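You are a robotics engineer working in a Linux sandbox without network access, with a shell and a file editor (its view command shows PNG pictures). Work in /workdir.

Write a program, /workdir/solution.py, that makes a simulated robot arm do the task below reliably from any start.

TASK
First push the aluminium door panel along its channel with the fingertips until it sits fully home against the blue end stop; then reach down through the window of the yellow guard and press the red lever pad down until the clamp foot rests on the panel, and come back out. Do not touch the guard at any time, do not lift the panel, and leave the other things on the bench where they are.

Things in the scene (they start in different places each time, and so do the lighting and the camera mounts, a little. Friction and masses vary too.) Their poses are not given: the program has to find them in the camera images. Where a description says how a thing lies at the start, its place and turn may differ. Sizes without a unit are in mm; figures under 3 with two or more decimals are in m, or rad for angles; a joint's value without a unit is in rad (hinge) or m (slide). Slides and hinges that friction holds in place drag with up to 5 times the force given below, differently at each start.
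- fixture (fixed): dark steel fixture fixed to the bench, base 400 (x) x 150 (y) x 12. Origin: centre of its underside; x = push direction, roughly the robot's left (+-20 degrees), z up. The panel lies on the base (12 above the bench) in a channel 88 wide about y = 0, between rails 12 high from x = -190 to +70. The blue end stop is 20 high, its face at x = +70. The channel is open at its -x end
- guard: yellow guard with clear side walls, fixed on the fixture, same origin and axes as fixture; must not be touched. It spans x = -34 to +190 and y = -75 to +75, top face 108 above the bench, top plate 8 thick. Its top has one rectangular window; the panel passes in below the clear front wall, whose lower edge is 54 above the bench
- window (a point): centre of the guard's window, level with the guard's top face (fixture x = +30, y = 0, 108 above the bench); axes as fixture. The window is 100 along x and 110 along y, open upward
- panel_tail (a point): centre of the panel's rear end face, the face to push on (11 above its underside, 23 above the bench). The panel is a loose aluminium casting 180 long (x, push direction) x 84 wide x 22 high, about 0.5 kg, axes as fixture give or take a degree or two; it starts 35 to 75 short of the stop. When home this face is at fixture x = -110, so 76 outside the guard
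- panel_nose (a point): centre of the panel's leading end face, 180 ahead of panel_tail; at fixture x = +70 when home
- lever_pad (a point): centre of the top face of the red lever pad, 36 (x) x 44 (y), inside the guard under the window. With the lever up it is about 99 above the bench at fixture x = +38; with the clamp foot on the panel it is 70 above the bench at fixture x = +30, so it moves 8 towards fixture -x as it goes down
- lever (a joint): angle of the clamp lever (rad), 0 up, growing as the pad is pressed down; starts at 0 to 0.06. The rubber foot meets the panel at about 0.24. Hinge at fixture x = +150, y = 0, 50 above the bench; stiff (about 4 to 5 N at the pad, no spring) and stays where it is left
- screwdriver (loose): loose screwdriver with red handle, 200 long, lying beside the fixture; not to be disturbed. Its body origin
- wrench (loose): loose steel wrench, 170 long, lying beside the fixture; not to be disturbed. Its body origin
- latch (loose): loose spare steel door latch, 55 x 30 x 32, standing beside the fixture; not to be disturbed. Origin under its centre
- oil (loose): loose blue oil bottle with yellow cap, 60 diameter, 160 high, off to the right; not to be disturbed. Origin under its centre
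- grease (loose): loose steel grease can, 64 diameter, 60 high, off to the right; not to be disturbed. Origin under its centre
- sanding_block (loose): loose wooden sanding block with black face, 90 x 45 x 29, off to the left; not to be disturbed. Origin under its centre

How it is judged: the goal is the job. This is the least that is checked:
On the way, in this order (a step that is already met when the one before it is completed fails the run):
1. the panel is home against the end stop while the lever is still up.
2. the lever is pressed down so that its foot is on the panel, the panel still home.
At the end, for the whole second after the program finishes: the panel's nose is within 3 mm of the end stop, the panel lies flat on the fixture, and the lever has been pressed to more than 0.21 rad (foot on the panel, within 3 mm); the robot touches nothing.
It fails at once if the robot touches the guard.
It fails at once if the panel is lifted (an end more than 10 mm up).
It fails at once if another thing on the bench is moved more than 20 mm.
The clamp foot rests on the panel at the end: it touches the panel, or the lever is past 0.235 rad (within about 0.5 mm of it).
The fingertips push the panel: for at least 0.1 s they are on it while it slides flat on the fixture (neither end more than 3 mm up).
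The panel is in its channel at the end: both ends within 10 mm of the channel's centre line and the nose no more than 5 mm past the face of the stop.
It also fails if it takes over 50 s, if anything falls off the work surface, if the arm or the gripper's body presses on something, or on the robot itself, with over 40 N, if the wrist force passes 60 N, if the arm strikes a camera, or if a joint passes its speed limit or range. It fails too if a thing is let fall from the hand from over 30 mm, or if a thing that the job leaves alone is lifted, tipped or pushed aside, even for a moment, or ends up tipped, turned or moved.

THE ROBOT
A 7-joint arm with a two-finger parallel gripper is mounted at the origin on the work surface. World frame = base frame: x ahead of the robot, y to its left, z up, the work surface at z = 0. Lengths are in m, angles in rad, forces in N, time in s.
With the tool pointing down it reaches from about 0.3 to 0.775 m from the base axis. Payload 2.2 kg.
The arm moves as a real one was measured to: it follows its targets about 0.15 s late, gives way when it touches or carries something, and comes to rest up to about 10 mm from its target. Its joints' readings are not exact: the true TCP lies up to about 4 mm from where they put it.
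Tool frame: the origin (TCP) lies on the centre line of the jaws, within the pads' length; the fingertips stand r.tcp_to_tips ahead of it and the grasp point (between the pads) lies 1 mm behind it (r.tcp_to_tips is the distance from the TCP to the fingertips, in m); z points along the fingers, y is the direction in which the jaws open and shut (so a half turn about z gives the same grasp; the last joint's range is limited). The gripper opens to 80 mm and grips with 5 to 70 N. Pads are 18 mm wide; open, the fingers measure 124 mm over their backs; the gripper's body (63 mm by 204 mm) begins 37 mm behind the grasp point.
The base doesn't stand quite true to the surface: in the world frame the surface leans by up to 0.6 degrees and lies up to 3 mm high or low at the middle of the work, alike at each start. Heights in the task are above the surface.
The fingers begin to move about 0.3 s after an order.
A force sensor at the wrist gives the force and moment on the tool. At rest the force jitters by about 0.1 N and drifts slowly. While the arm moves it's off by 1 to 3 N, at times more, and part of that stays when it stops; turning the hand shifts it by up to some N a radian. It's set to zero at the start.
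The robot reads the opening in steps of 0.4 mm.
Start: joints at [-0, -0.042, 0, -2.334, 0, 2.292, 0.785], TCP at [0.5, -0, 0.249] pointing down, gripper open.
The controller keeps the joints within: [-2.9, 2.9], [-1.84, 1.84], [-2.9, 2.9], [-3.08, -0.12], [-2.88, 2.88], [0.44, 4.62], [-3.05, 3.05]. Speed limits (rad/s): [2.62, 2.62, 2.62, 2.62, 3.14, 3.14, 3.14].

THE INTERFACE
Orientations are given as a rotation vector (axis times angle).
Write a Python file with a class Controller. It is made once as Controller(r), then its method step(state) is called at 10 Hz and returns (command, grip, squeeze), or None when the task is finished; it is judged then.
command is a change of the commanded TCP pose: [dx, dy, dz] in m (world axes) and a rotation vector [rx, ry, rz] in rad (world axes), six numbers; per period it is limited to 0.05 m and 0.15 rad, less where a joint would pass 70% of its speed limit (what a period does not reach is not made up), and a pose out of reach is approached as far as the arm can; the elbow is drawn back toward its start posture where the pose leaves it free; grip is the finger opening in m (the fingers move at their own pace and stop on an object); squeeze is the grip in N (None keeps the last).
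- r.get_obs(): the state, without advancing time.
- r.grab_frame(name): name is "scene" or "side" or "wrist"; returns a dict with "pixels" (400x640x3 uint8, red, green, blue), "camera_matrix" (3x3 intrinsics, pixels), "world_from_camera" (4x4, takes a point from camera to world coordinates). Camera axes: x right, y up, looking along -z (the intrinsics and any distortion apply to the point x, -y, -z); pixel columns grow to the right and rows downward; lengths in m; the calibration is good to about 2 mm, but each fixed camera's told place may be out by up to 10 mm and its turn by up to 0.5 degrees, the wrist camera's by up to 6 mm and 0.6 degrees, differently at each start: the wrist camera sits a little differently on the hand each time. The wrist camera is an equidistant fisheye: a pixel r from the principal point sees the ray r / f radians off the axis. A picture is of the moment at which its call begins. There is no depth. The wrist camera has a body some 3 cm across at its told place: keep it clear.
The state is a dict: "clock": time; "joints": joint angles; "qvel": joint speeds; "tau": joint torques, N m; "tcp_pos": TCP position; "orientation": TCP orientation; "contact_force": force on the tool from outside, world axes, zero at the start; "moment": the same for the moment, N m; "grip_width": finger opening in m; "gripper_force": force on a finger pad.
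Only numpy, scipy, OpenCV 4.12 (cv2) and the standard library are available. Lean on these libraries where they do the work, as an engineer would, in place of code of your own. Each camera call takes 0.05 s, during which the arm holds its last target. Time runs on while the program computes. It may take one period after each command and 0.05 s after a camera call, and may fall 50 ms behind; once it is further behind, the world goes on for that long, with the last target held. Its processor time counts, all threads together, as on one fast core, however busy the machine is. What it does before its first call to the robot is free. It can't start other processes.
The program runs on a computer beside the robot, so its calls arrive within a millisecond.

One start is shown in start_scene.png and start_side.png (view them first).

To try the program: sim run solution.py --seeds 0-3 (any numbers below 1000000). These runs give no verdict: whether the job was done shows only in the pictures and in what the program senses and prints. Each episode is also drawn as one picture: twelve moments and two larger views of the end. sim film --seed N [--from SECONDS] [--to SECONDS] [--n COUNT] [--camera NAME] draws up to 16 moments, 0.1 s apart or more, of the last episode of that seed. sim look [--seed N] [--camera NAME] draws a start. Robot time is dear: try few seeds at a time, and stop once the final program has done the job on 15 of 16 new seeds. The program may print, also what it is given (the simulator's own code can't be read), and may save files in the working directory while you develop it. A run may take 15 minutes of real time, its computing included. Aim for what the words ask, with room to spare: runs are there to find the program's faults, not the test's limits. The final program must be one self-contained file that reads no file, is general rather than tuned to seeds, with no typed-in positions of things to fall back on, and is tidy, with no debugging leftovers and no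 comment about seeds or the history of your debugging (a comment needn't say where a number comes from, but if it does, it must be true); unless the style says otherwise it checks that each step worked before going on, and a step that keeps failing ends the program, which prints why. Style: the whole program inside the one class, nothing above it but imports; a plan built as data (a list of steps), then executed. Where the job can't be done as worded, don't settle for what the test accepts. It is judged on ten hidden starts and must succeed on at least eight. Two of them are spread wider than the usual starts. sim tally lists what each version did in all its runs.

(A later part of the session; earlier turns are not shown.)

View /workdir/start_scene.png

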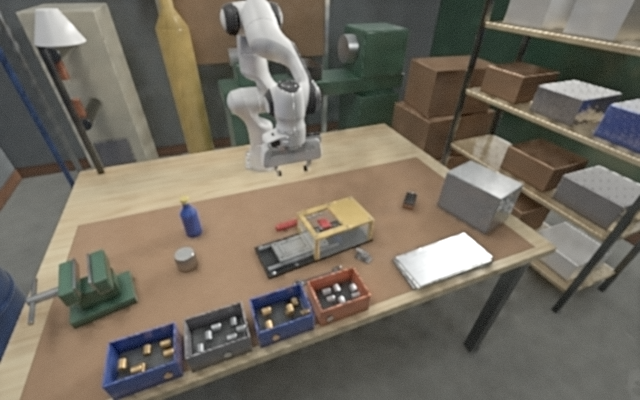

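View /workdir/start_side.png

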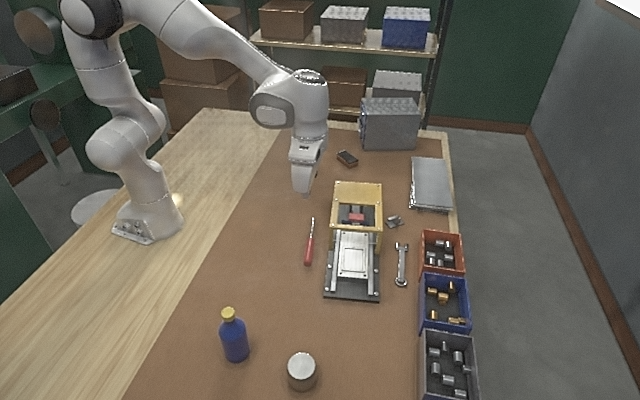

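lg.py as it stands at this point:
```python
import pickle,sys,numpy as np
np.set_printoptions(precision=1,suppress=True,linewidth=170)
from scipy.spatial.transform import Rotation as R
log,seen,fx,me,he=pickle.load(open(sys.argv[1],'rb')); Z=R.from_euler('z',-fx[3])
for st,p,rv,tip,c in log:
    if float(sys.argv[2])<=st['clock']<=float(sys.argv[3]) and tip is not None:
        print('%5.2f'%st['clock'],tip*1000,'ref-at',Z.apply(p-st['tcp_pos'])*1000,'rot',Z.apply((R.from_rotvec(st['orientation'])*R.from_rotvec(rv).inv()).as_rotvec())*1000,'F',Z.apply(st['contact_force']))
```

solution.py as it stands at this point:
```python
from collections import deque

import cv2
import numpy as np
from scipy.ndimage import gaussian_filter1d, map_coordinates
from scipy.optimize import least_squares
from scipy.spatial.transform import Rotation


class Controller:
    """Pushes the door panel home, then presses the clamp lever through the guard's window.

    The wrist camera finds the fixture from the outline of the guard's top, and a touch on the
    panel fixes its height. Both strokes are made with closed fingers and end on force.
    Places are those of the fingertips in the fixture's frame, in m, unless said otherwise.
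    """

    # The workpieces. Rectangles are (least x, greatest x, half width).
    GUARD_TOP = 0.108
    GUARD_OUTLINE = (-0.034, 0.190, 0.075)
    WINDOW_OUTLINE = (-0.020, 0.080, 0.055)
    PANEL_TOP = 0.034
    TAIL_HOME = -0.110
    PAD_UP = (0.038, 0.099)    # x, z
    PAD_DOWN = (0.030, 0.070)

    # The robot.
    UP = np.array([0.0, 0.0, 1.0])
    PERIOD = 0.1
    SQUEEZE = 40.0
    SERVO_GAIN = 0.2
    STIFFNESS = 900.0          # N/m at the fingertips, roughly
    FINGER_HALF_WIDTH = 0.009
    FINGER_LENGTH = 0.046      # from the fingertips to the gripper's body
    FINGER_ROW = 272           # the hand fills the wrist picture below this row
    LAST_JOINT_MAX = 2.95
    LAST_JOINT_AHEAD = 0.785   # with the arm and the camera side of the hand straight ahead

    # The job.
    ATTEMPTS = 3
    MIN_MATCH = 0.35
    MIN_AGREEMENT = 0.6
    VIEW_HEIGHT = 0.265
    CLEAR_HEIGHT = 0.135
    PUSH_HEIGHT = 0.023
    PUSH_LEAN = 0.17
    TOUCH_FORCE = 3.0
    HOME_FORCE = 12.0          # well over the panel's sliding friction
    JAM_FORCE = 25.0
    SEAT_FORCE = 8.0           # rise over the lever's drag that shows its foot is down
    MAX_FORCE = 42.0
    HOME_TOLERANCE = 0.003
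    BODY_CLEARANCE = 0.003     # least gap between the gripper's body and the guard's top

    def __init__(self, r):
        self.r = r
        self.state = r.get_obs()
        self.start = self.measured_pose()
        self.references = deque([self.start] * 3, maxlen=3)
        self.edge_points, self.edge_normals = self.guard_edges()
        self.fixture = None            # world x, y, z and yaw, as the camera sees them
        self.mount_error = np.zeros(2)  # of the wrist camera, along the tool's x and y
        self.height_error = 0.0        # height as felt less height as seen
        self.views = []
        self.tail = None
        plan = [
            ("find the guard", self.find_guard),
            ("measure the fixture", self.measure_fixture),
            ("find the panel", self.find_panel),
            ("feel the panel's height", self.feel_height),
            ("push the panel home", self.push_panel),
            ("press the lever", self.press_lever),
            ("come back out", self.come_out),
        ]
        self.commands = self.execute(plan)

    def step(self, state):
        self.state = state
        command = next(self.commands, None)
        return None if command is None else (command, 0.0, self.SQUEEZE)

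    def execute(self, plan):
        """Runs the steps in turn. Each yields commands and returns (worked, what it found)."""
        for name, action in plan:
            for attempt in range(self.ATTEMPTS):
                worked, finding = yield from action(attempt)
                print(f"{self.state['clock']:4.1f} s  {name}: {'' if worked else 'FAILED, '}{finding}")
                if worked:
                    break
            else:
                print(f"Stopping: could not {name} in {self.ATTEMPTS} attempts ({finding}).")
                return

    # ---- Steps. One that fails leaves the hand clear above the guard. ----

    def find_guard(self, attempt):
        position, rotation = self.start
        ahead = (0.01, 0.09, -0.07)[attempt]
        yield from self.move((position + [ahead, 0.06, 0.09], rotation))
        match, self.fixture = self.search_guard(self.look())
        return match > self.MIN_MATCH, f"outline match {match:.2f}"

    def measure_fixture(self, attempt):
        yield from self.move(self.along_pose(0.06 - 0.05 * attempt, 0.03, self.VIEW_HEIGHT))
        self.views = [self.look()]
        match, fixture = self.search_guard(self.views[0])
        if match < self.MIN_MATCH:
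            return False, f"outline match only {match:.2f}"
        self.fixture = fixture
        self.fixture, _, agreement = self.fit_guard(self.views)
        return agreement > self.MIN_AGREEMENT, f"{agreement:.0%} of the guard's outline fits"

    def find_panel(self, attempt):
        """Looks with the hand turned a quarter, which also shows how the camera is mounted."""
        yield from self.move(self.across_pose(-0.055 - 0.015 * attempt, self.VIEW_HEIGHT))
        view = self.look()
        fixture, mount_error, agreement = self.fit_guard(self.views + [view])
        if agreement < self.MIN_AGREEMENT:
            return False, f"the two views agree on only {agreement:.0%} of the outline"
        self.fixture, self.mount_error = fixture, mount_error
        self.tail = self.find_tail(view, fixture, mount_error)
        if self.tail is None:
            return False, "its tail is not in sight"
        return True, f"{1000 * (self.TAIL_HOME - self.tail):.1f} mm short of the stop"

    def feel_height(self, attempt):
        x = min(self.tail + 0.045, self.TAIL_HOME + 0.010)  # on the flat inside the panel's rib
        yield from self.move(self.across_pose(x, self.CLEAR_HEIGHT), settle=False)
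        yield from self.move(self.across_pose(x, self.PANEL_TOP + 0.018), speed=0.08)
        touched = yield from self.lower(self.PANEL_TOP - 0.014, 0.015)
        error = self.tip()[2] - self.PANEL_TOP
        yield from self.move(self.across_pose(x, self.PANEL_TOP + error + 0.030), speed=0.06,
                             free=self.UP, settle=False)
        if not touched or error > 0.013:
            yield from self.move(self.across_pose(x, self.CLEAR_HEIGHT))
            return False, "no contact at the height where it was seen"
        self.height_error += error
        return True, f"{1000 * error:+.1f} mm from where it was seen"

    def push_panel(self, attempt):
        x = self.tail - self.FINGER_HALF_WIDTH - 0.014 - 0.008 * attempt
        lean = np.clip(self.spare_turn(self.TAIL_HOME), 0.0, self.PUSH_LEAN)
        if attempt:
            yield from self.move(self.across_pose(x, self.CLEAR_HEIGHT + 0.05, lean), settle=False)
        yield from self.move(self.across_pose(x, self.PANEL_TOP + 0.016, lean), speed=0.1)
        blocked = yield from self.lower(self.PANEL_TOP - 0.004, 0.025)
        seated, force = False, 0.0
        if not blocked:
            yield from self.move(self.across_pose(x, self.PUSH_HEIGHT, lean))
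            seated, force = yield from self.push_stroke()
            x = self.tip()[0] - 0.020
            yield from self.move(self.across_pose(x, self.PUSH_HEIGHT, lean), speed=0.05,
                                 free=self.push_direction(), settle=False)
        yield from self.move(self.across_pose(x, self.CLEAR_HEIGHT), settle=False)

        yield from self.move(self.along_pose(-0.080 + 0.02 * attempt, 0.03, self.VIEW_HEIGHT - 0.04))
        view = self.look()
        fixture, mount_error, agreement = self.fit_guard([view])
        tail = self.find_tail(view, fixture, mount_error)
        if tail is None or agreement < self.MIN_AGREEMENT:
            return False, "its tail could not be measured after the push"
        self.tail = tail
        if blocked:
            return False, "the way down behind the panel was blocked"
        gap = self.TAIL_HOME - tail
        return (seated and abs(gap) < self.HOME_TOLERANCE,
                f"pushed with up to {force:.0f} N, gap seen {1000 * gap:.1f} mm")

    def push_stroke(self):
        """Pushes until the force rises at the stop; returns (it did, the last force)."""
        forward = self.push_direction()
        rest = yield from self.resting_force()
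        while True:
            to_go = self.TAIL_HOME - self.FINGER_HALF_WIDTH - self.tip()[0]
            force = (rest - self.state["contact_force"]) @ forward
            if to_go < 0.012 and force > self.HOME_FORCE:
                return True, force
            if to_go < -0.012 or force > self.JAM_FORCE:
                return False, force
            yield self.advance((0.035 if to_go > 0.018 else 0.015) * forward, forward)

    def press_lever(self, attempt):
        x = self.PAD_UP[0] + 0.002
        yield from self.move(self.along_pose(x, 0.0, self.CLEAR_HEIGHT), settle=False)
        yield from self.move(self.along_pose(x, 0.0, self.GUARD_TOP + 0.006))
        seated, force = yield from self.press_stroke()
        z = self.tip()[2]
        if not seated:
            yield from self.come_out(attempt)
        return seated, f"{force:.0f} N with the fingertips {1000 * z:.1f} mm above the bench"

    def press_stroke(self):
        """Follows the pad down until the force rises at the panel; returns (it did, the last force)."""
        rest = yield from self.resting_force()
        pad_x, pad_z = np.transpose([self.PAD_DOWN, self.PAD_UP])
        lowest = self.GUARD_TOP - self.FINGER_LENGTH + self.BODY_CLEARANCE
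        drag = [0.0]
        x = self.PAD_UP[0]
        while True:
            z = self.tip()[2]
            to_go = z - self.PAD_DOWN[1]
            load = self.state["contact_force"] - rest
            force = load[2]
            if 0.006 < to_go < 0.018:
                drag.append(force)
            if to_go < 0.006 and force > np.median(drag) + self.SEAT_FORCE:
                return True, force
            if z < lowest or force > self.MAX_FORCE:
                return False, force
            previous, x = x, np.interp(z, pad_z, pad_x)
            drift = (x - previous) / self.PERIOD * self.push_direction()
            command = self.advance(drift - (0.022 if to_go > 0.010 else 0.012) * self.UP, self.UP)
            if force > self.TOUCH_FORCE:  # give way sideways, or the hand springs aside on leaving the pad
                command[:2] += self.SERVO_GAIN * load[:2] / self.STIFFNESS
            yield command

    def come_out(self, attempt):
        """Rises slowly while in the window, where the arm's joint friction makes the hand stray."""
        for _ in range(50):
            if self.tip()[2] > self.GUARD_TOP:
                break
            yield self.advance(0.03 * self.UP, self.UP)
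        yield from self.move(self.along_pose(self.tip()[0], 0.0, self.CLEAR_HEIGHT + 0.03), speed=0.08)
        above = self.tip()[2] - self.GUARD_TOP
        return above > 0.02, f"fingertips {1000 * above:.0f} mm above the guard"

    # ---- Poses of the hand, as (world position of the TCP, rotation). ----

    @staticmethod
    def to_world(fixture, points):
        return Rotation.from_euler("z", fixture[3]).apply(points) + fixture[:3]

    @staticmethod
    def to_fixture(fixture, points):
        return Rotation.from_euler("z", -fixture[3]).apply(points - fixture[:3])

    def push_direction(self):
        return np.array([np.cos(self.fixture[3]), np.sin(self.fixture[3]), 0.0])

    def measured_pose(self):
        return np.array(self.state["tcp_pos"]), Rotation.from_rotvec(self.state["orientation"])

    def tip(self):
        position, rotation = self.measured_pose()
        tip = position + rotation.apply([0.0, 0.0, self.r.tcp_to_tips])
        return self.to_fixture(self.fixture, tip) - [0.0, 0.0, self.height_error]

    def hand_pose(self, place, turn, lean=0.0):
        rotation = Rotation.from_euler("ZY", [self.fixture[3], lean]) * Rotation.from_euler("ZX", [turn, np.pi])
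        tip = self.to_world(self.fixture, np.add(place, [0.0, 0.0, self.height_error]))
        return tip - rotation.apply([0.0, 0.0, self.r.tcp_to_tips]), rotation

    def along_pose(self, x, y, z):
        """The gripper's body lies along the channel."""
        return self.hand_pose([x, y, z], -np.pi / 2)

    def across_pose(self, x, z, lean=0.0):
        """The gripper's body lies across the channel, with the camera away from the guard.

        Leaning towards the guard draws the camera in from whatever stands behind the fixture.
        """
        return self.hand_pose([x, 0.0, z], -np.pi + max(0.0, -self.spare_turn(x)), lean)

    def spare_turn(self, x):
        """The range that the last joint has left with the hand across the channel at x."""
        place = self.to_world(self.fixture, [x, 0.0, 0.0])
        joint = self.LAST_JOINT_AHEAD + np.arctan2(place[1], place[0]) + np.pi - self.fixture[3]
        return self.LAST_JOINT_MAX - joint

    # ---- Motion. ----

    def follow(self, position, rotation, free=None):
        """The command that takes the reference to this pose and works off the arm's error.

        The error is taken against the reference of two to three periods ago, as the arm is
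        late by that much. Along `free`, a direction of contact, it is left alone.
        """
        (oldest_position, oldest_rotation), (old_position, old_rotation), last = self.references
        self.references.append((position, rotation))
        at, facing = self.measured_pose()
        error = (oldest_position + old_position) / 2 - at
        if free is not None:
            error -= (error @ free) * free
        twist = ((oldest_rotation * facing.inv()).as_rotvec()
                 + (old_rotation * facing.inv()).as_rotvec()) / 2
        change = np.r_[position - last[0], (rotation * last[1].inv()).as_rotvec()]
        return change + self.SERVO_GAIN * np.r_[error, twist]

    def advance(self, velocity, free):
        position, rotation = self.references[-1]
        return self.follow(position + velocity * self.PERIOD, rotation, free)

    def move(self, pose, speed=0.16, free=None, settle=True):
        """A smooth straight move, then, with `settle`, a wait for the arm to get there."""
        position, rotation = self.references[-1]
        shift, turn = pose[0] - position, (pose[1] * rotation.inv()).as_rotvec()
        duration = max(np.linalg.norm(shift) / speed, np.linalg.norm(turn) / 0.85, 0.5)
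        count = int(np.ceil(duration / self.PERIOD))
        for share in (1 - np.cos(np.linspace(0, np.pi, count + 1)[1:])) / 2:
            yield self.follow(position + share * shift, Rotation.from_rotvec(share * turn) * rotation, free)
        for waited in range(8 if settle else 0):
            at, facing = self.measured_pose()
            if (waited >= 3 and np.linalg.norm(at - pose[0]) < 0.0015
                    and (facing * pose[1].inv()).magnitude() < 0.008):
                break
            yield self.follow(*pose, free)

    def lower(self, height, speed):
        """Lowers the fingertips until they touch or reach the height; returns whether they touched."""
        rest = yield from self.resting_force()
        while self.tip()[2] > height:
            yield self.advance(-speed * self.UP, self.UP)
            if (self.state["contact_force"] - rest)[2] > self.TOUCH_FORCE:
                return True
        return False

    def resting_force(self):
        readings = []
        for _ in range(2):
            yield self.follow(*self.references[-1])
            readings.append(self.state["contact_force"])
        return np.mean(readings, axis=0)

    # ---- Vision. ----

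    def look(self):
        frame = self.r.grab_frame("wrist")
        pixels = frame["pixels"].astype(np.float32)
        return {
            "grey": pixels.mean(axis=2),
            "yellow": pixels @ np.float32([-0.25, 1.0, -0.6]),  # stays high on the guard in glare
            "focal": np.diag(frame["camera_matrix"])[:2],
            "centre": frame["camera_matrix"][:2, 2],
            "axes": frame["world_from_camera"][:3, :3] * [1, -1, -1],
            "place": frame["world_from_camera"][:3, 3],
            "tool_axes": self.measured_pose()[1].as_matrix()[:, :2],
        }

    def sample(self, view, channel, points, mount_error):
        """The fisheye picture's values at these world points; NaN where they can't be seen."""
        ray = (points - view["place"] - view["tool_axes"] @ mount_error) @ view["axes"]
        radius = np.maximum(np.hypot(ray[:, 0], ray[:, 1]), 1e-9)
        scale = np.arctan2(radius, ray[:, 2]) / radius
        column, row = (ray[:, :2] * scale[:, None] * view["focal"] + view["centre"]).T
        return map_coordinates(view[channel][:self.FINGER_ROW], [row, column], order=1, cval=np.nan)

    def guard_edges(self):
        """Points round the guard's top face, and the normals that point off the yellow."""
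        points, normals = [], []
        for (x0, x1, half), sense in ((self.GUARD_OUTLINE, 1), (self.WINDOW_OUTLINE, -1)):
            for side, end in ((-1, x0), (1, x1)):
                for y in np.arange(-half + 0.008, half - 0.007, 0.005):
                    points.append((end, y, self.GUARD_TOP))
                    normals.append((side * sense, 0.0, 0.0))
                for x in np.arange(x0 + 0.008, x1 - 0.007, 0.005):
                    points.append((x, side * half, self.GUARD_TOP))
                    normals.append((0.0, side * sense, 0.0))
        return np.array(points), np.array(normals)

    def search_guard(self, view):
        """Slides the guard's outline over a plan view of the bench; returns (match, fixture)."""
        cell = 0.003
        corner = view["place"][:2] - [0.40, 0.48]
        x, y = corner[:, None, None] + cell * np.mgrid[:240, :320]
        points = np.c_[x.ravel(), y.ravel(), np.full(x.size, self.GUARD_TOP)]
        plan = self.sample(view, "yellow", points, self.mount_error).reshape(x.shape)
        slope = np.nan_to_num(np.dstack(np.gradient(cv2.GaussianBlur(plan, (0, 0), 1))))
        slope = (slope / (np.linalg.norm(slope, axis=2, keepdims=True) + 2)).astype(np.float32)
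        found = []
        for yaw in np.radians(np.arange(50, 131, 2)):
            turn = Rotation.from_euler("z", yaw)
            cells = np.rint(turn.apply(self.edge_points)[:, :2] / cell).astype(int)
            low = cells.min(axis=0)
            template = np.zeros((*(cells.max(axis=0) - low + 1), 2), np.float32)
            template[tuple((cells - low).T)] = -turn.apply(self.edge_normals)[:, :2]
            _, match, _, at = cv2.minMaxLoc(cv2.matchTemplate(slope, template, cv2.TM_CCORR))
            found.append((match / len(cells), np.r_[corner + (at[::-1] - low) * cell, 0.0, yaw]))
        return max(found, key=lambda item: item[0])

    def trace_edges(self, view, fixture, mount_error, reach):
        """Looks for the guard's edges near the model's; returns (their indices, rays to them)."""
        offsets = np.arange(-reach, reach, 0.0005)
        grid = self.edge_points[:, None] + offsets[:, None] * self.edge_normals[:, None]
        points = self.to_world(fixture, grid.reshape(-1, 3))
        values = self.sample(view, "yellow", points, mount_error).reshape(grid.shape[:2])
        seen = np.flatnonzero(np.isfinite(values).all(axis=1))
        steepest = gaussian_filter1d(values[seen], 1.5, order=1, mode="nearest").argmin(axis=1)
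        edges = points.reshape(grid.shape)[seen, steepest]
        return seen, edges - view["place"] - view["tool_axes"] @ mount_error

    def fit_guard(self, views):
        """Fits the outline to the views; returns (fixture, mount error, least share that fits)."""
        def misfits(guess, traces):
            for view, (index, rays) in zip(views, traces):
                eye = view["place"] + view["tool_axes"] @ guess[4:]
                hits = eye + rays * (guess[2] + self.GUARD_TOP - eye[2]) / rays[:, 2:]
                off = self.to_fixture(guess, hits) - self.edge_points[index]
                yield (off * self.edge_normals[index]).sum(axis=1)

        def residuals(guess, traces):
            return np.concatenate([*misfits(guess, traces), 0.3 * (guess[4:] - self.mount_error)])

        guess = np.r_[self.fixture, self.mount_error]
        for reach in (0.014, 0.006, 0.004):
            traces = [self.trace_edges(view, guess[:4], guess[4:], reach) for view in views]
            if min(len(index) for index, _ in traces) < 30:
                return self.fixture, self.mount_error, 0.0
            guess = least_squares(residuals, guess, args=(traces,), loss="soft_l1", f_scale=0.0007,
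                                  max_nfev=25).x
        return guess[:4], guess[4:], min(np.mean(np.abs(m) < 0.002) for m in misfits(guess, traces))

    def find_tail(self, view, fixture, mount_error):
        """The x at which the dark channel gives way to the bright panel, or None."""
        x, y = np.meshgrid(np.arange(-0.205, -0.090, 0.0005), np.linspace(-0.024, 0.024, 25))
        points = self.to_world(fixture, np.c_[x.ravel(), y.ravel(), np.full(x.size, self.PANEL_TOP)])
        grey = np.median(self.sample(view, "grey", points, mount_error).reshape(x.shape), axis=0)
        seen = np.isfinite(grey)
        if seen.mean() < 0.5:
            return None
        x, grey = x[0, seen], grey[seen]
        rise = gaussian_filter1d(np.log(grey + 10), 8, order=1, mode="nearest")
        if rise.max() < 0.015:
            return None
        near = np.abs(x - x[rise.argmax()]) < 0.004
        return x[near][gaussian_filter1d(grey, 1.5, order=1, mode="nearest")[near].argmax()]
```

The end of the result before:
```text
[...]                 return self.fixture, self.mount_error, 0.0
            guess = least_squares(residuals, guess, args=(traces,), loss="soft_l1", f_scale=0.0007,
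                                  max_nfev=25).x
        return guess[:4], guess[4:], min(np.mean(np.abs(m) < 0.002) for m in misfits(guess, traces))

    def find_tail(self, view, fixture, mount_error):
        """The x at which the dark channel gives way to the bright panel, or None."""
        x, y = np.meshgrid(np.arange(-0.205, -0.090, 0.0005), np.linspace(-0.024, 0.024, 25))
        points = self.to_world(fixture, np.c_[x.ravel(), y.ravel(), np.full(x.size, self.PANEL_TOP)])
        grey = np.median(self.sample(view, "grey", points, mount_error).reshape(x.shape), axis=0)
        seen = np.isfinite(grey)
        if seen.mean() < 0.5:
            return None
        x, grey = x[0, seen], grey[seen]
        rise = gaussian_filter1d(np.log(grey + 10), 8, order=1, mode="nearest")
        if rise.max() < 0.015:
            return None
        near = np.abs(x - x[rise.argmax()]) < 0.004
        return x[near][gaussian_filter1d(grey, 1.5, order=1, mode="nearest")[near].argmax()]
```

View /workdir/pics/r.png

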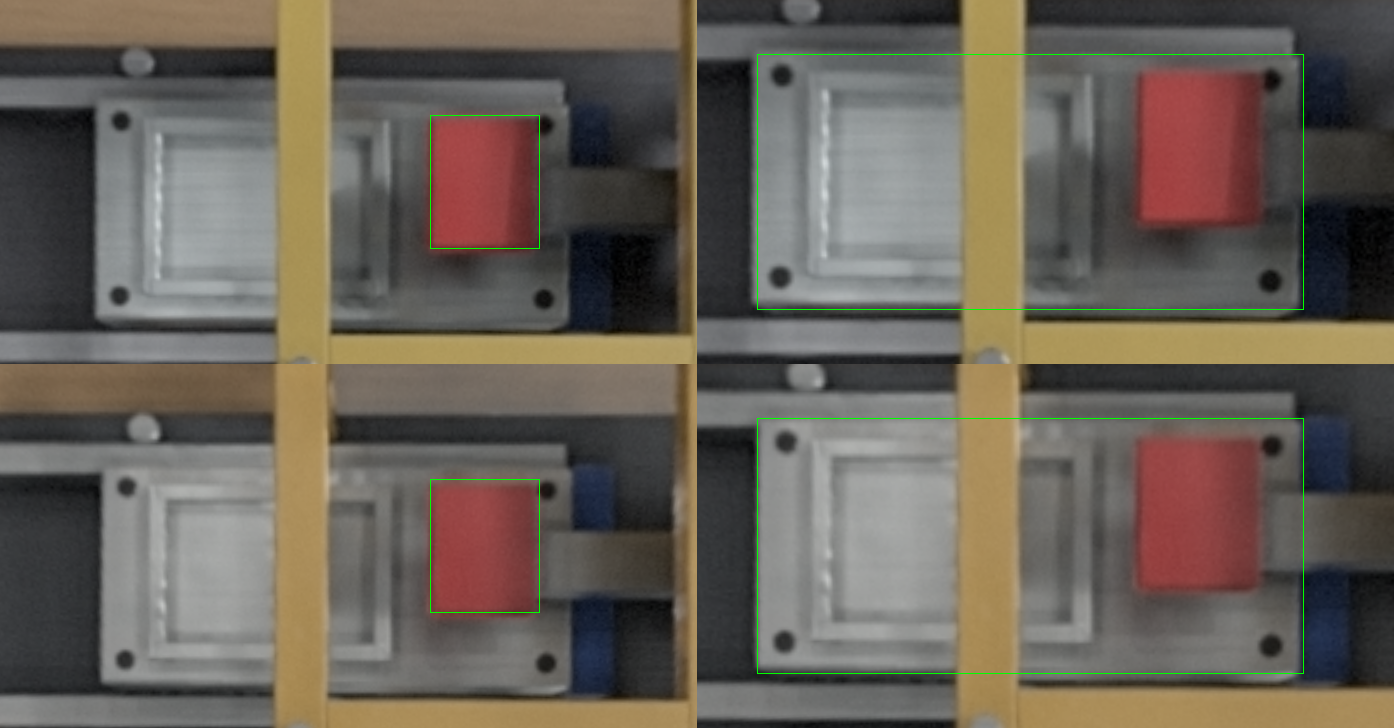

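```bash
cd /workdir; python3 - <<'E'
s=open('solution.py').read()
def rep(a,b):
    global s
    assert s.count(a)==1,a
    s=s.replace(a,b)
rep('''            to_go = self.TAIL_HOME - self.FINGER_HALF_WIDTH - self.tip()[0]
''','''            x, _, z = self.tip()
            to_go = self.TAIL_HOME - self.FINGER_HALF_WIDTH - x
''')
rep('''            yield self.advance((0.035 if to_go > 0.018 else 0.015) * forward, forward)
''','''            command = self.advance((0.035 if to_go > 0.018 else 0.015) * forward, forward)
            if z > self.CHANNEL_FLOOR + 0.004:
                # Rising fingers would take the tail up with them: never rise, and bear down under load.
                command[2] = min(command[2], -0.0004 if force > self.TOUCH_FORCE else 0.0)
            yield command
''')
rep("    PANEL_TOP = 0.034\n","    CHANNEL_FLOOR = 0.012\n    PANEL_TOP = 0.034\n")
rep("PUSH_HEIGHT = 0.023","PUSH_HEIGHT = 0.024")
rep("    HOME_TOLERANCE = 0.003\n","    HOME_TOLERANCE = 0.004     # on the camera's reading, which backs up the force at the stop\n")
rep('''            x = self.tip()[0] - 0.020
            yield from self.move(self.across_pose(x, self.PUSH_HEIGHT, lean), speed=0.05,
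                                 free=self.push_direction(), settle=False)
''','''            x, _, z = self.tip() - [0.020, 0.0, 0.0]
            yield from self.move(self.across_pose(x, z, lean), speed=0.05,
                                 free=self.push_direction(), settle=False)
''')
rep('''        self.fixture = None            # world''','''        self.fixture = None             # world''')
rep('''0.0        # height as felt''','''0.0         # height as felt''')
rep('''        rotation = Rotation.from_euler("ZY", [self.fixture[3], lean]) * Rotation.from_euler("ZX", [turn, np.pi])
''','''        """Pointing down, turned from the fixture's x axis, then leaned towards its +x."""
        rotation = (Rotation.from_euler("ZY", [self.fixture[3], lean])
                    * Rotation.from_euler("ZX", [turn, np.pi]))
''')
open('solution.py','w').write(s)
E
cat > rise.py <<'E'
import pickle,sys,numpy as np
from scipy.spatial.transform import Rotation as R
for n in sys.argv[1:]:
    log,seen,fx,me,he=pickle.load(open(n,'rb')); Z=R.from_euler('z',-fx[3])
    L=[(l[3],Z.apply(l[0]['contact_force'])) for l in log if l[3] is not None and l[3][2]<.029]
    z=np.array([l[0][2] for l in L]);x=np.array([l[0][0] for l in L]);F=np.array([l[1] for l in L]); F-=F[3]
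    k=np.flatnonzero(-F[:,0]>2.5)[-1]; j=np.argmax(x>x[3]+.012); zz=z[j:k+1]
    print(n,'zmin %.1f rise %.1f Fz %.1f..%.1f'%(z.min()*1e3,(zz-np.minimum.accumulate(zz)).max()*1e3,F[j:k,2].min(),F[j:k,2].max()))
E
python3 rise.py data/r_*; cat solution.py devtail.py > dev.py; sim run dev.py --seeds 34,22,30; python3 rise.py $(ls -t data/r_* | head -3);  python3 lg.py data/r_420_138.pkl 15.5 20.5 | awk 'NR%2==0'
```

```text
data/r_420_138.pkl zmin 20.0 rise 3.7 Fz -1.8..2.9
data/r_438_-43.pkl zmin 18.6 rise 5.2 Fz -3.3..0.6
data/r_486_-28.pkl zmin 19.9 rise 3.2 Fz -3.0..1.8
data/r_498_254.pkl zmin 20.2 rise 0.2 Fz -0.0..3.6
data/r_527_-101.pkl zmin 17.6 rise 6.0 Fz -1.9..1.2
data/r_582_1.pkl zmin 22.2 rise 0.2 Fz 0.2..1.6
data/r_583_237.pkl zmin 18.6 rise 4.7 Fz -2.6..1.9
data/r_617_2.pkl zmin 18.2 rise 5.5 Fz -1.3..1.5
seed 34: ran (35.88 s, 0.28 s of it while the program computed)
  peaks (forces smoothed over 0.04 s; joint_speed as a share of its limit): {'wrist_N': 22.33, 'joint_speed': 0.37}
  printed:
     1.5 s  find the guard: outline match 0.51
     3.8 s  measure the fixture: 99% of the guard's outline fits
     6.7 s  find the panel: 56.0 mm short of the stop
    12.2 s  feel the panel's height: -1.1 mm from where it was seen
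    23.5 s  push the panel home: pushed with up to 13 N, gap seen 1.5 mm
    29.5 s  press the lever: 18 N with the fingertips 69.1 mm above the bench
    33.2 s  come back out: fingertips 60 mm above the guard
    final tail -0.1114999999999999
    data/r_420_138.pkl [0.42  0.138 0.002 1.679] [0.0044 0.0004] q7max 2.65 body clr 6.9 stray [9.1 6.4]
seed 22: ran (34.78 s, 0.28 s of it while the program computed)
  peaks (forces smoothed over 0.04 s; joint_speed as a share of its limit): {'wrist_N': 18.68, 'joint_speed': 0.4}
  printed:
     1.5 s  find the guard: outline match 0.59
     3.4 s  measure the fixture: 98% of the guard's outline fits
     6.3 s  find the panel: 57.5 mm short of the stop
    11.4 s  feel the panel's height: +2.0 mm from where it was seen
    22.6 s  push the panel home: pushed with up to 13 N, gap seen 1.0 mm
    28.5 s  press the lever: 16 N with the fingertips 68.8 mm above the bench
    32.1 s  come back out: fingertips 60 mm above the guard
    final tail -0.1109999999999999
    data/r_438_-43.pkl [ 0.438 -0.043 -0.     1.684] [ 0.002  -0.0022] q7max 2.17 body clr 6.6 stray [10.   4.2]
seed 30: ran (35.46 s, 0.26 s of it while the program computed)
  peaks (forces smoothed over 0.04 s; joint_speed as a share of its limit): {'wrist_N': 21.39, 'joint_speed': 0.37}
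  printed:
     1.5 s  find the guard: outline match 0.64
     3.9 s  measure the fixture: 88% of the guard's outline fits
     6.8 s  find the panel: 44.5 mm short of the stop
    12.0 s  feel the panel's height: +1.8 mm from where it was seen
    23.3 s  push the panel home: pushed with up to 13 N, gap seen -0.5 mm
    29.2 s  press the lever: 17 N with the fingertips 69.3 mm above the bench
    32.8 s  come back out: fingertips 59 mm above the guard
    final tail -0.1089999999999999
    data/r_441_186.pkl [ 4.410e-01  1.860e-01 -1.000e-03  1.637e+00] [ 0.0032 -0.0002] q7max 2.76 body clr 6.9 stray [9.  6.7]
seed 22 drawn, picture: /workdir/pics/film_14_22.png
seed 30 drawn, picture: /workdir/pics/film_14_30.png
seed 34 drawn, picture: /workdir/pics/film_14_34.png
3 run
data/r_441_186.pkl zmin 21.4 rise 0.4 Fz -1.8..1.7
data/r_420_138.pkl zmin 19.7 rise 0.1 Fz 0.2..3.0
data/r_438_-43.pkl zmin 17.4 rise 0.5 Fz -3.4..3.4
15.62 [-189.6   -0.7   24.3] ref-at [ 0.5  0.7 -0.3] rot [-0.4  3.6  6. ] F [ 0.2 -0.3 -0. ]
15.82 [-189.4   -0.7   24.1] ref-at [ 0.4  0.7 -0.1] rot [-0.3  3.3  3.1] F [ 0.2 -0.5 -0.1]
16.02 [-189.1   -0.7   23.9] ref-at [7.1 0.7 0.1] rot [-0.6  2.3 -1.4] F [-0.3  0.  -0.2]
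16.23 [-184.5   -1.6   23.8] ref-at [9.5 1.6 0.2] rot [-1.1  1.1  2.1] F [-0.3 -0.7  0. ]
16.43 [-177.    -2.9   23.4] ref-at [9.  2.8 0.6] rot [-2.4  0.8  4.4] F [-0.4 -0.3  0.4]
16.62 [-171.7   -3.    23.2] ref-at [10.7  2.9  0.8] rot [-3.1  1.9  3.4] F [-1.2 -0.3  2.6]
16.82 [-164.7   -2.3   22.5] ref-at [10.7  2.3  1.5] rot [-2.7  1.8  2.2] F [-0.8 -0.7  1.4]
17.02 [-157.6   -1.6   21.8] ref-at [10.6  1.5  2.2] rot [-2.3  1.4  1.1] F [-1.4  0.1  1.6]
17.23 [-150.8   -1.1   21.2] ref-at [10.8  1.1  2.8] rot [-2.5  1.   0.5] F [-1.2 -0.   1.4]
17.43 [-143.8   -0.9   20.8] ref-at [10.8  0.9  3.2] rot [-3.2  0.4  0.6] F [-1.2 -0.3  1.8]
17.62 [-136.8   -0.9   20.5] ref-at [8.8 0.9 3.5] rot [-4.3 -0.3  0.8] F [-1.  -0.1  1.7]
17.82 [-130.6   -0.8   20.2] ref-at [5.6 0.8 3.8] rot [-5.4 -0.9  0.9] F [-0.9 -0.1  1.1]
18.02 [-128.1   -0.8   20.2] ref-at [6.1 0.7 3.8] rot [-5.9 -0.9  0.2] F [-1.2  0.1  1. ]
18.23 [-125.4   -0.8   20.1] ref-at [6.4 0.8 3.9] rot [-6.6 -1.3  0.3] F [-0.9 -0.3  2.2]
18.43 [-123.5   -0.8   20.1] ref-at [7.5 0.7 3.9] rot [-7.1 -1.1 -0.2] F [-2.7 -0.1  2.1]
18.62 [-123.3   -0.7   20.1] ref-at [10.3  0.6  3.9] rot [-7.3 -0.4 -1.5] F [-5.4 -0.2  1.4]
18.82 [-123.2   -0.6   20.2] ref-at [13.2  0.6  3.8] rot [-7.4  0.2 -2.7] F [-7.7 -1.1  0.3]
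19.02 [-123.1   -0.5   20.1] ref-at [16.1  0.4  3.9] rot [-6.8  0.6 -3.8] F [-10.6  -2.5  -0. ]
19.23 [-123.    -0.3   20.1] ref-at [16.   0.3  3.7] rot [-6.   1.  -4.6] F [-13.   -3.    0.7]
19.43 [-123.    -0.2   20.1] ref-at [6.  0.2 2.7] rot [-5.3  1.3 -5.5] F [-11.9  -2.9   1. ]
19.62 [-123.4   -0.1   20.1] ref-at [-8.   0.1  1.2] rot [-5.1  1.4 -7.5] F [-4.5 -1.6  1.3]
19.82 [-126.     1.    19.8] ref-at [-15.5  -1.    0.5] rot [ -1.6   1.9 -11.6] F [ 0.7 -0.9  0.2]
20.02 [-138.7    2.4   19.7] ref-at [-4.3 -2.4  4.8] rot [  3.7   9.  -12.9] F [-0.1 -0.1 -0.7]
20.23 [-144.2    2.9   19.8] ref-at [ 0.8 -2.8 35.8] rot [ 6.7 54.3 -7.8] F [ 0.   0.2 -0.9]
20.43 [-143.9   -3.7   33. ] ref-at [ 0.2  3.7 66.5] rot [-2.8 94.7 -3.5] F [ 2.1  0.  -1.5]
```

```bash
cd /workdir; python3 - <<'E'
s=open('solution.py').read()
i=s.index("            if z > self.CHANNEL_FLOOR"); j=s.index("            yield command",i)
s=s[:i]+'''            # Rising fingers would take the tail up with them. They bear down under load, and
            # may only creep up to keep off the channel's floor.
            if z < self.CHANNEL_FLOOR + 0.004:
                most_rise = 0.0003
            else:
                most_rise = -0.0004 if force > self.TOUCH_FORCE else 0.0
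            command[2] = min(command[2], most_rise)
'''+s[j:]
s=s.replace("PUSH_HEIGHT = 0.024","PUSH_HEIGHT = 0.026")
open('solution.py','w').write(s)
E
cat solution.py devtail.py > dev.py; sim run dev.py --seeds 25,35; python3 rise.py $(ls -t data/r_* | head -2)
```

```text
seed 25: ran (36.16 s, 0.26 s of it while the program computed)
  peaks (forces smoothed over 0.04 s; joint_speed as a share of its limit): {'wrist_N': 20.41, 'joint_speed': 0.39}
  printed:
     1.5 s  find the guard: outline match 0.76
     3.3 s  measure the fixture: 97% of the guard's outline fits
     6.2 s  find the panel: 76.0 mm short of the stop
    11.4 s  feel the panel's height: -0.3 mm from where it was seen
    23.6 s  push the panel home: pushed with up to 13 N, gap seen -0.0 mm
    29.8 s  press the lever: 17 N with the fingertips 68.6 mm above the bench
    33.5 s  come back out: fingertips 59 mm above the guard
    final tail -0.1094999999999999
    data/r_527_-101.pkl [ 0.527 -0.101  0.003  1.482] [0.0026 0.0034] q7max 2.28 body clr 6.5 stray [9.4 5.1]
seed 35: ran (35.56 s, 0.26 s of it while the program computed)
  peaks (forces smoothed over 0.04 s; joint_speed as a share of its limit): {'wrist_N': 17.16, 'joint_speed': 0.39}
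  printed:
     1.5 s  find the guard: outline match 0.66
     3.1 s  measure the fixture: 92% of the guard's outline fits
     6.0 s  find the panel: 72.0 mm short of the stop
    11.0 s  feel the panel's height: +4.5 mm from where it was seen
    23.4 s  push the panel home: pushed with up to 13 N, gap seen -0.0 mm
    29.5 s  press the lever: 16 N with the fingertips 68.2 mm above the bench
    33.3 s  come back out: fingertips 59 mm above the guard
    final tail -0.1099999999999999
    data/r_617_2.pkl [ 6.17e-01  2.00e-03 -1.00e-03  1.89e+00] [ 0.0047 -0.0018] q7max 2.04 body clr 6.2 stray [9.8 4.9]
seed 25 drawn, picture: /workdir/pics/film_16_25.png
seed 35 drawn, picture: /workdir/pics/film_16_35.png
2 run
data/r_617_2.pkl zmin 19.8 rise 0.2 Fz -0.5..2.1
data/r_527_-101.pkl zmin 19.3 rise 0.2 Fz -1.9..1.3
```

```bash
cd /workdir; sim run solution.py --seeds 1000-1015 | grep -v "drawn" ; sim tally; ls pics | grep _10[01]
```

```text
seed 1000: ran (34.18 s, 0.28 s of it while the program computed)
  peaks (forces smoothed over 0.04 s; joint_speed as a share of its limit): {'wrist_N': 21.86, 'joint_speed': 0.39}
  printed:
     1.5 s  find the guard: outline match 0.67
     3.0 s  measure the fixture: 98% of the guard's outline fits
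     5.9 s  find the panel: 55.5 mm short of the stop
    11.2 s  feel the panel's height: -1.6 mm from where it was seen
    22.9 s  push the panel home: pushed with up to 13 N, gap seen 1.0 mm
    29.1 s  press the lever: 18 N with the fingertips 69.0 mm above the bench
    32.9 s  come back out: fingertips 59 mm above the guard
seed 1001: ran (34.28 s, 0.28 s of it while the program computed)
  peaks (forces smoothed over 0.04 s; joint_speed as a share of its limit): {'wrist_N': 21.82, 'joint_speed': 0.4}
  printed:
     1.5 s  find the guard: outline match 0.80
     3.1 s  measure the fixture: 100% of the guard's outline fits
     6.0 s  find the panel: 72.5 mm short of the stop
    11.2 s  feel the panel's height: +0.9 mm from where it was seen
    23.2 s  push the panel home: pushed with up to 12 N, gap seen 1.0 mm
    29.3 s  press the lever: 18 N with the fingertips 68.4 mm above the bench
    33.0 s  come back out: fingertips 59 mm above the guard
seed 1002: ran (34.88 s, 0.28 s of it while the program computed)
  peaks (forces smoothed over 0.04 s; joint_speed as a share of its limit): {'wrist_N': 20.8, 'joint_speed': 0.39}
  printed:
     1.5 s  find the guard: outline match 0.60
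     3.2 s  measure the fixture: 87% of the guard's outline fits
     6.1 s  find the panel: 61.5 mm short of the stop
    11.5 s  feel the panel's height: -4.6 mm from where it was seen
    23.6 s  push the panel home: pushed with up to 13 N, gap seen 1.0 mm
    29.8 s  press the lever: 18 N with the fingertips 68.9 mm above the bench
    33.6 s  come back out: fingertips 59 mm above the guard
seed 1003: ran (33.89 s, 0.29 s of it while the program computed)
  peaks (forces smoothed over 0.04 s; joint_speed as a share of its limit): {'wrist_N': 20.0, 'joint_speed': 0.38}
  printed:
     1.5 s  find the guard: outline match 0.63
     3.5 s  measure the fixture: 100% of the guard's outline fits
     6.4 s  find the panel: 45.5 mm short of the stop
    11.5 s  feel the panel's height: +0.3 mm from where it was seen
    22.9 s  push the panel home: pushed with up to 13 N, gap seen -0.5 mm
    28.9 s  press the lever: 16 N with the fingertips 69.2 mm above the bench
    32.6 s  come back out: fingertips 60 mm above the guard
seed 1004: ran (34.24 s, 0.24 s of it while the program computed)
  peaks (forces smoothed over 0.04 s; joint_speed as a share of its limit): {'wrist_N': 19.12, 'joint_speed': 0.39}
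  printed:
     1.5 s  find the guard: outline match 0.79
     3.2 s  measure the fixture: 88% of the guard's outline fits
     6.0 s  find the panel: 50.5 mm short of the stop
    11.5 s  feel the panel's height: -5.0 mm from where it was seen
    23.0 s  push the panel home: pushed with up to 13 N, gap seen 1.5 mm
    29.1 s  press the lever: 16 N with the fingertips 68.8 mm above the bench
    32.9 s  come back out: fingertips 59 mm above the guard
seed 1005: ran (34.95 s, 0.25 s of it while the program computed)
  peaks (forces smoothed over 0.04 s; joint_speed as a share of its limit): {'wrist_N': 21.54, 'joint_speed': 0.38}
  printed:
     1.5 s  find the guard: outline match 0.77
     4.0 s  measure the fixture: 97% of the guard's outline fits
     6.8 s  find the panel: 42.5 mm short of the stop
    12.4 s  feel the panel's height: -2.5 mm from where it was seen
    23.9 s  push the panel home: pushed with up to 13 N, gap seen -0.0 mm
    29.9 s  press the lever: 18 N with the fingertips 69.1 mm above the bench
    33.6 s  come back out: fingertips 59 mm above the guard
seed 1006: ran (31.89 s, 0.29 s of it while the program computed)
  peaks (forces smoothed over 0.04 s; joint_speed as a share of its limit): {'wrist_N': 15.13, 'joint_speed': 0.39}
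  printed:
     1.5 s  find the guard: outline match 0.77
     3.1 s  measure the fixture: 100% of the guard's outline fits
     6.0 s  find the panel: 43.5 mm short of the stop
    10.9 s  feel the panel's height: +4.3 mm from where it was seen
    21.7 s  push the panel home: pushed with up to 12 N, gap seen 0.5 mm
    27.2 s  press the lever: 16 N with the fingertips 69.4 mm above the bench
    30.6 s  come back out: fingertips 59 mm above the guard
seed 1007: ran (34.2 s, 0.3 s of it while the program computed)
  peaks (forces smoothed over 0.04 s; joint_speed as a share of its limit): {'wrist_N': 20.57, 'joint_speed': 0.38}
  printed:
     1.5 s  find the guard: outline match 0.83
     3.1 s  measure the fixture: 100% of the guard's outline fits
     6.0 s  find the panel: 52.0 mm short of the stop
    11.4 s  feel the panel's height: +0.8 mm from where it was seen
    23.1 s  push the panel home: pushed with up to 12 N, gap seen 0.5 mm
    29.2 s  press the lever: 17 N with the fingertips 69.3 mm above the bench
    32.9 s  come back out: fingertips 59 mm above the guard
seed 1008: ran (33.06 s, 0.26 s of it while the program computed)
  peaks (forces smoothed over 0.04 s; joint_speed as a share of its limit): {'wrist_N': 21.7, 'joint_speed': 0.4}
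  printed:
     1.5 s  find the guard: outline match 0.70
     3.2 s  measure the fixture: 95% of the guard's outline fits
     6.1 s  find the panel: 36.0 mm short of the stop
    11.4 s  feel the panel's height: -3.9 mm from where it was seen
    22.0 s  push the panel home: pushed with up to 12 N, gap seen -0.0 mm
    28.1 s  press the lever: 18 N with the fingertips 68.8 mm above the bench
    31.8 s  come back out: fingertips 59 mm above the guard
seed 1009: ran (33.66 s, 0.26 s of it while the program computed)
  peaks (forces smoothed over 0.04 s; joint_speed as a share of its limit): {'wrist_N': 21.35, 'joint_speed': 0.38}
  printed:
     1.5 s  find the guard: outline match 0.54
     3.3 s  measure the fixture: 95% of the guard's outline fits
     6.2 s  find the panel: 42.0 mm short of the stop
    11.2 s  feel the panel's height: +1.1 mm from where it was seen
    22.6 s  push the panel home: pushed with up to 12 N, gap seen 0.5 mm
    28.7 s  press the lever: 18 N with the fingertips 69.1 mm above the bench
    32.4 s  come back out: fingertips 59 mm above the guard
seed 1010: ran (33.26 s, 0.26 s of it while the program computed)
  peaks (forces smoothed over 0.04 s; joint_speed as a share of its limit): {'wrist_N': 22.38, 'joint_speed': 0.4}
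  printed:
     1.5 s  find the guard: outline match 0.64
     3.5 s  measure the fixture: 91% of the guard's outline fits
     6.4 s  find the panel: 42.0 mm short of the stop
    11.3 s  feel the panel's height: +4.4 mm from where it was seen
    22.3 s  push the panel home: pushed with up to 13 N, gap seen 0.5 mm
    28.3 s  press the lever: 19 N with the fingertips 68.8 mm above the bench
    32.0 s  come back out: fingertips 60 mm above the guard
seed 1011: ran (35.06 s, 0.26 s of it while the program computed)
  peaks (forces smoothed over 0.04 s; joint_speed as a share of its limit): {'wrist_N': 20.39, 'joint_speed': 0.38}
  printed:
     1.5 s  find the guard: outline match 0.63
     3.5 s  measure the fixture: 100% of the guard's outline fits
     6.4 s  find the panel: 71.5 mm short of the stop
    11.5 s  feel the panel's height: +0.5 mm from where it was seen
    24.1 s  push the panel home: pushed with up to 12 N, gap seen 1.0 mm
    30.1 s  press the lever: 18 N with the fingertips 69.4 mm above the bench
    33.8 s  come back out: fingertips 59 mm above the guard
seed 1012: ran (34.76 s, 0.26 s of it while the program computed)
  peaks (forces smoothed over 0.04 s; joint_speed as a share of its limit): {'wrist_N': 19.49, 'joint_speed': 0.38}
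  printed:
     1.5 s  find the guard: outline match 0.53
     3.9 s  measure the fixture: 91% of the guard's outline fits
     6.8 s  find the panel: 56.0 mm short of the stop
    12.3 s  feel the panel's height: -1.4 mm from where it was seen
    24.0 s  push the panel home: pushed with up to 12 N, gap seen -0.5 mm
    29.9 s  press the lever: 15 N with the fingertips 69.0 mm above the bench
    33.5 s  come back out: fingertips 60 mm above the guard
seed 1013: ran (33.67 s, 0.27 s of it while the program computed)
  peaks (forces smoothed over 0.04 s; joint_speed as a share of its limit): {'wrist_N': 16.89, 'joint_speed': 0.4}
  printed:
     1.5 s  find the guard: outline match 0.82
     3.2 s  measure the fixture: 95% of the guard's outline fits
     6.1 s  find the panel: 47.0 mm short of the stop
    11.4 s  feel the panel's height: -1.6 mm from where it was seen
    22.8 s  push the panel home: pushed with up to 13 N, gap seen 1.0 mm
    28.8 s  press the lever: 14 N with the fingertips 69.0 mm above the bench
    32.4 s  come back out: fingertips 59 mm above the guard
seed 1014: ran (34.66 s, 0.26 s of it while the program computed)
  peaks (forces smoothed over 0.04 s; joint_speed as a share of its limit): {'wrist_N': 20.15, 'joint_speed': 0.39}
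  printed:
     1.5 s  find the guard: outline match 0.81
     3.7 s  measure the fixture: 93% of the guard's outline fits
     6.6 s  find the panel: 55.0 mm short of the stop
    11.8 s  feel the panel's height: -1.7 mm from where it was seen
    23.6 s  push the panel home: pushed with up to 12 N, gap seen -0.5 mm
    29.7 s  press the lever: 16 N with the fingertips 68.7 mm above the bench
    33.4 s  come back out: fingertips 59 mm above the guard
seed 1015: ran (34.37 s, 0.27 s of it while the program computed)
  peaks (forces smoothed over 0.04 s; joint_speed as a share of its limit): {'wrist_N': 19.98, 'joint_speed': 0.38}
  printed:
     1.5 s  find the guard: outline match 0.67
     3.1 s  measure the fixture: 100% of the guard's outline fits
     6.0 s  find the panel: 73.5 mm short of the stop
    11.2 s  feel the panel's height: -1.0 mm from where it was seen
    23.7 s  push the panel home: pushed with up to 13 N, gap seen -0.0 mm
    29.5 s  press the lever: 16 N with the fingertips 69.3 mm above the bench
    33.1 s  come back out: fingertips 59 mm above the guard
16 run
version 1, survey.py: 3 runs, on seeds 0-2; peak wrist force 1 N, highest fall 0 mm, largest shift of a thing to be left alone 0 mm
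version 2, dev.py: 1 runs, on seeds 0; peak wrist force 20 N, highest fall 0 mm, largest shift of a thing to be left alone 0 mm
version 3, dev.py: 4 runs, on seeds 22,28-29,35; peak wrist force 23 N, highest fall 0 mm, largest shift of a thing to be left alone 0 mm
version 4, dev.py: 1 runs, on seeds 25; peak wrist force 19 N, highest fall 0 mm, largest shift of a thing to be left alone 0 mm
version 5, dev.py: 2 runs, on seeds 34,50; peak wrist force 22 N, highest fall 0 mm, largest shift of a thing to be left alone 0 mm
version 6, dev.py: 3 runs, on seeds 22,30,34; peak wrist force 22 N, highest fall 0 mm, largest shift of a thing to be left alone 0 mm
version 7, dev.py: 2 runs, on seeds 25,35; peak wrist force 20 N, highest fall 0 mm, largest shift of a thing to be left alone 0 mm
version 8, solution.py as it stands: 16 runs, on seeds 1000-1015; peak wrist force 22 N, highest fall 0 mm, largest shift of a thing to be left alone 0 mm
film_32_1000.png
film_32_1001.png
film_32_1002.png
film_32_1003.png
film_32_1004.png
film_32_1005.png
film_32_1006.png
film_32_1007.png
film_32_1008.png
film_32_1009.png
film_32_1010.png
film_32_1011.png
film_32_1012.png
film_32_1013.png
film_32_1014.png
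film_32_1015.png
```

```bash
cd /workdir; python3 -c "
import cv2,numpy as np
I=[cv2.imread(f'pics/film_32_{i}.png')[790:1010,100:540] for i in range(1000,1016)]
cv2.imwrite('pics/r.png',np.vstack([np.hstack(I[k:k+4]) for k in range(0,16,4)]))"; rm -rf __pycache__; head -12 solution.py
```

View /workdir/pics/r.png

```text
from collections import deque

import cv2
import numpy as np
from scipy.ndimage import gaussian_filter1d, map_coordinates
from scipy.optimize import least_squares
from scipy.spatial.transform import Rotation


class Controller:
    """Pushes the door panel home, then presses the clamp lever through the guard's window.
```

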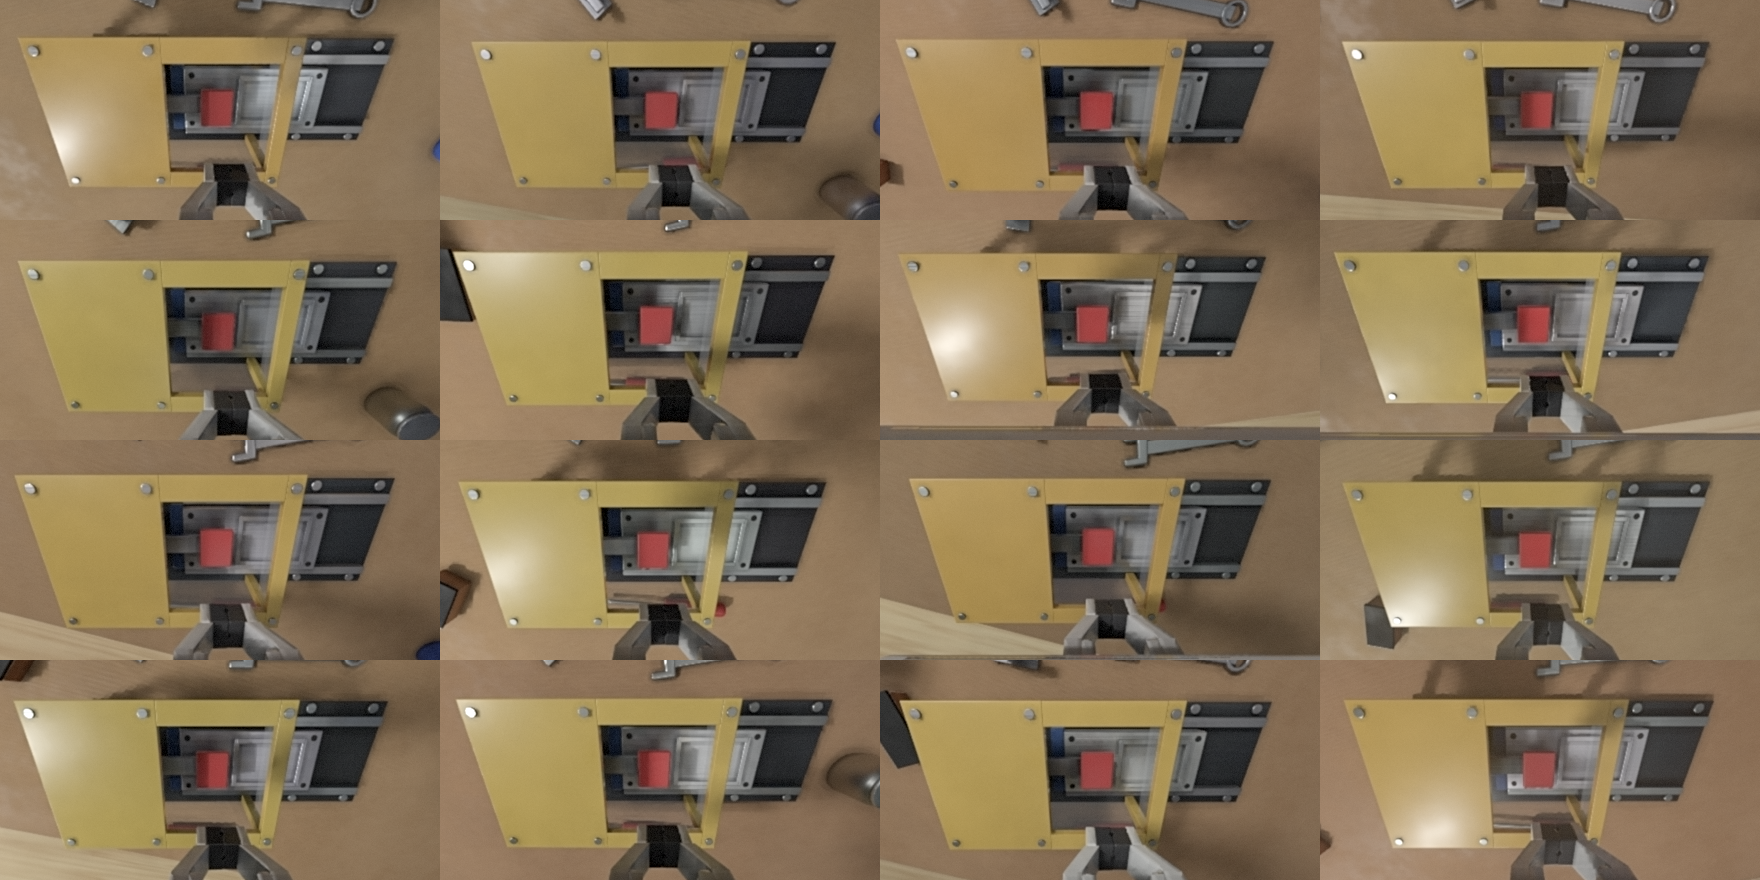

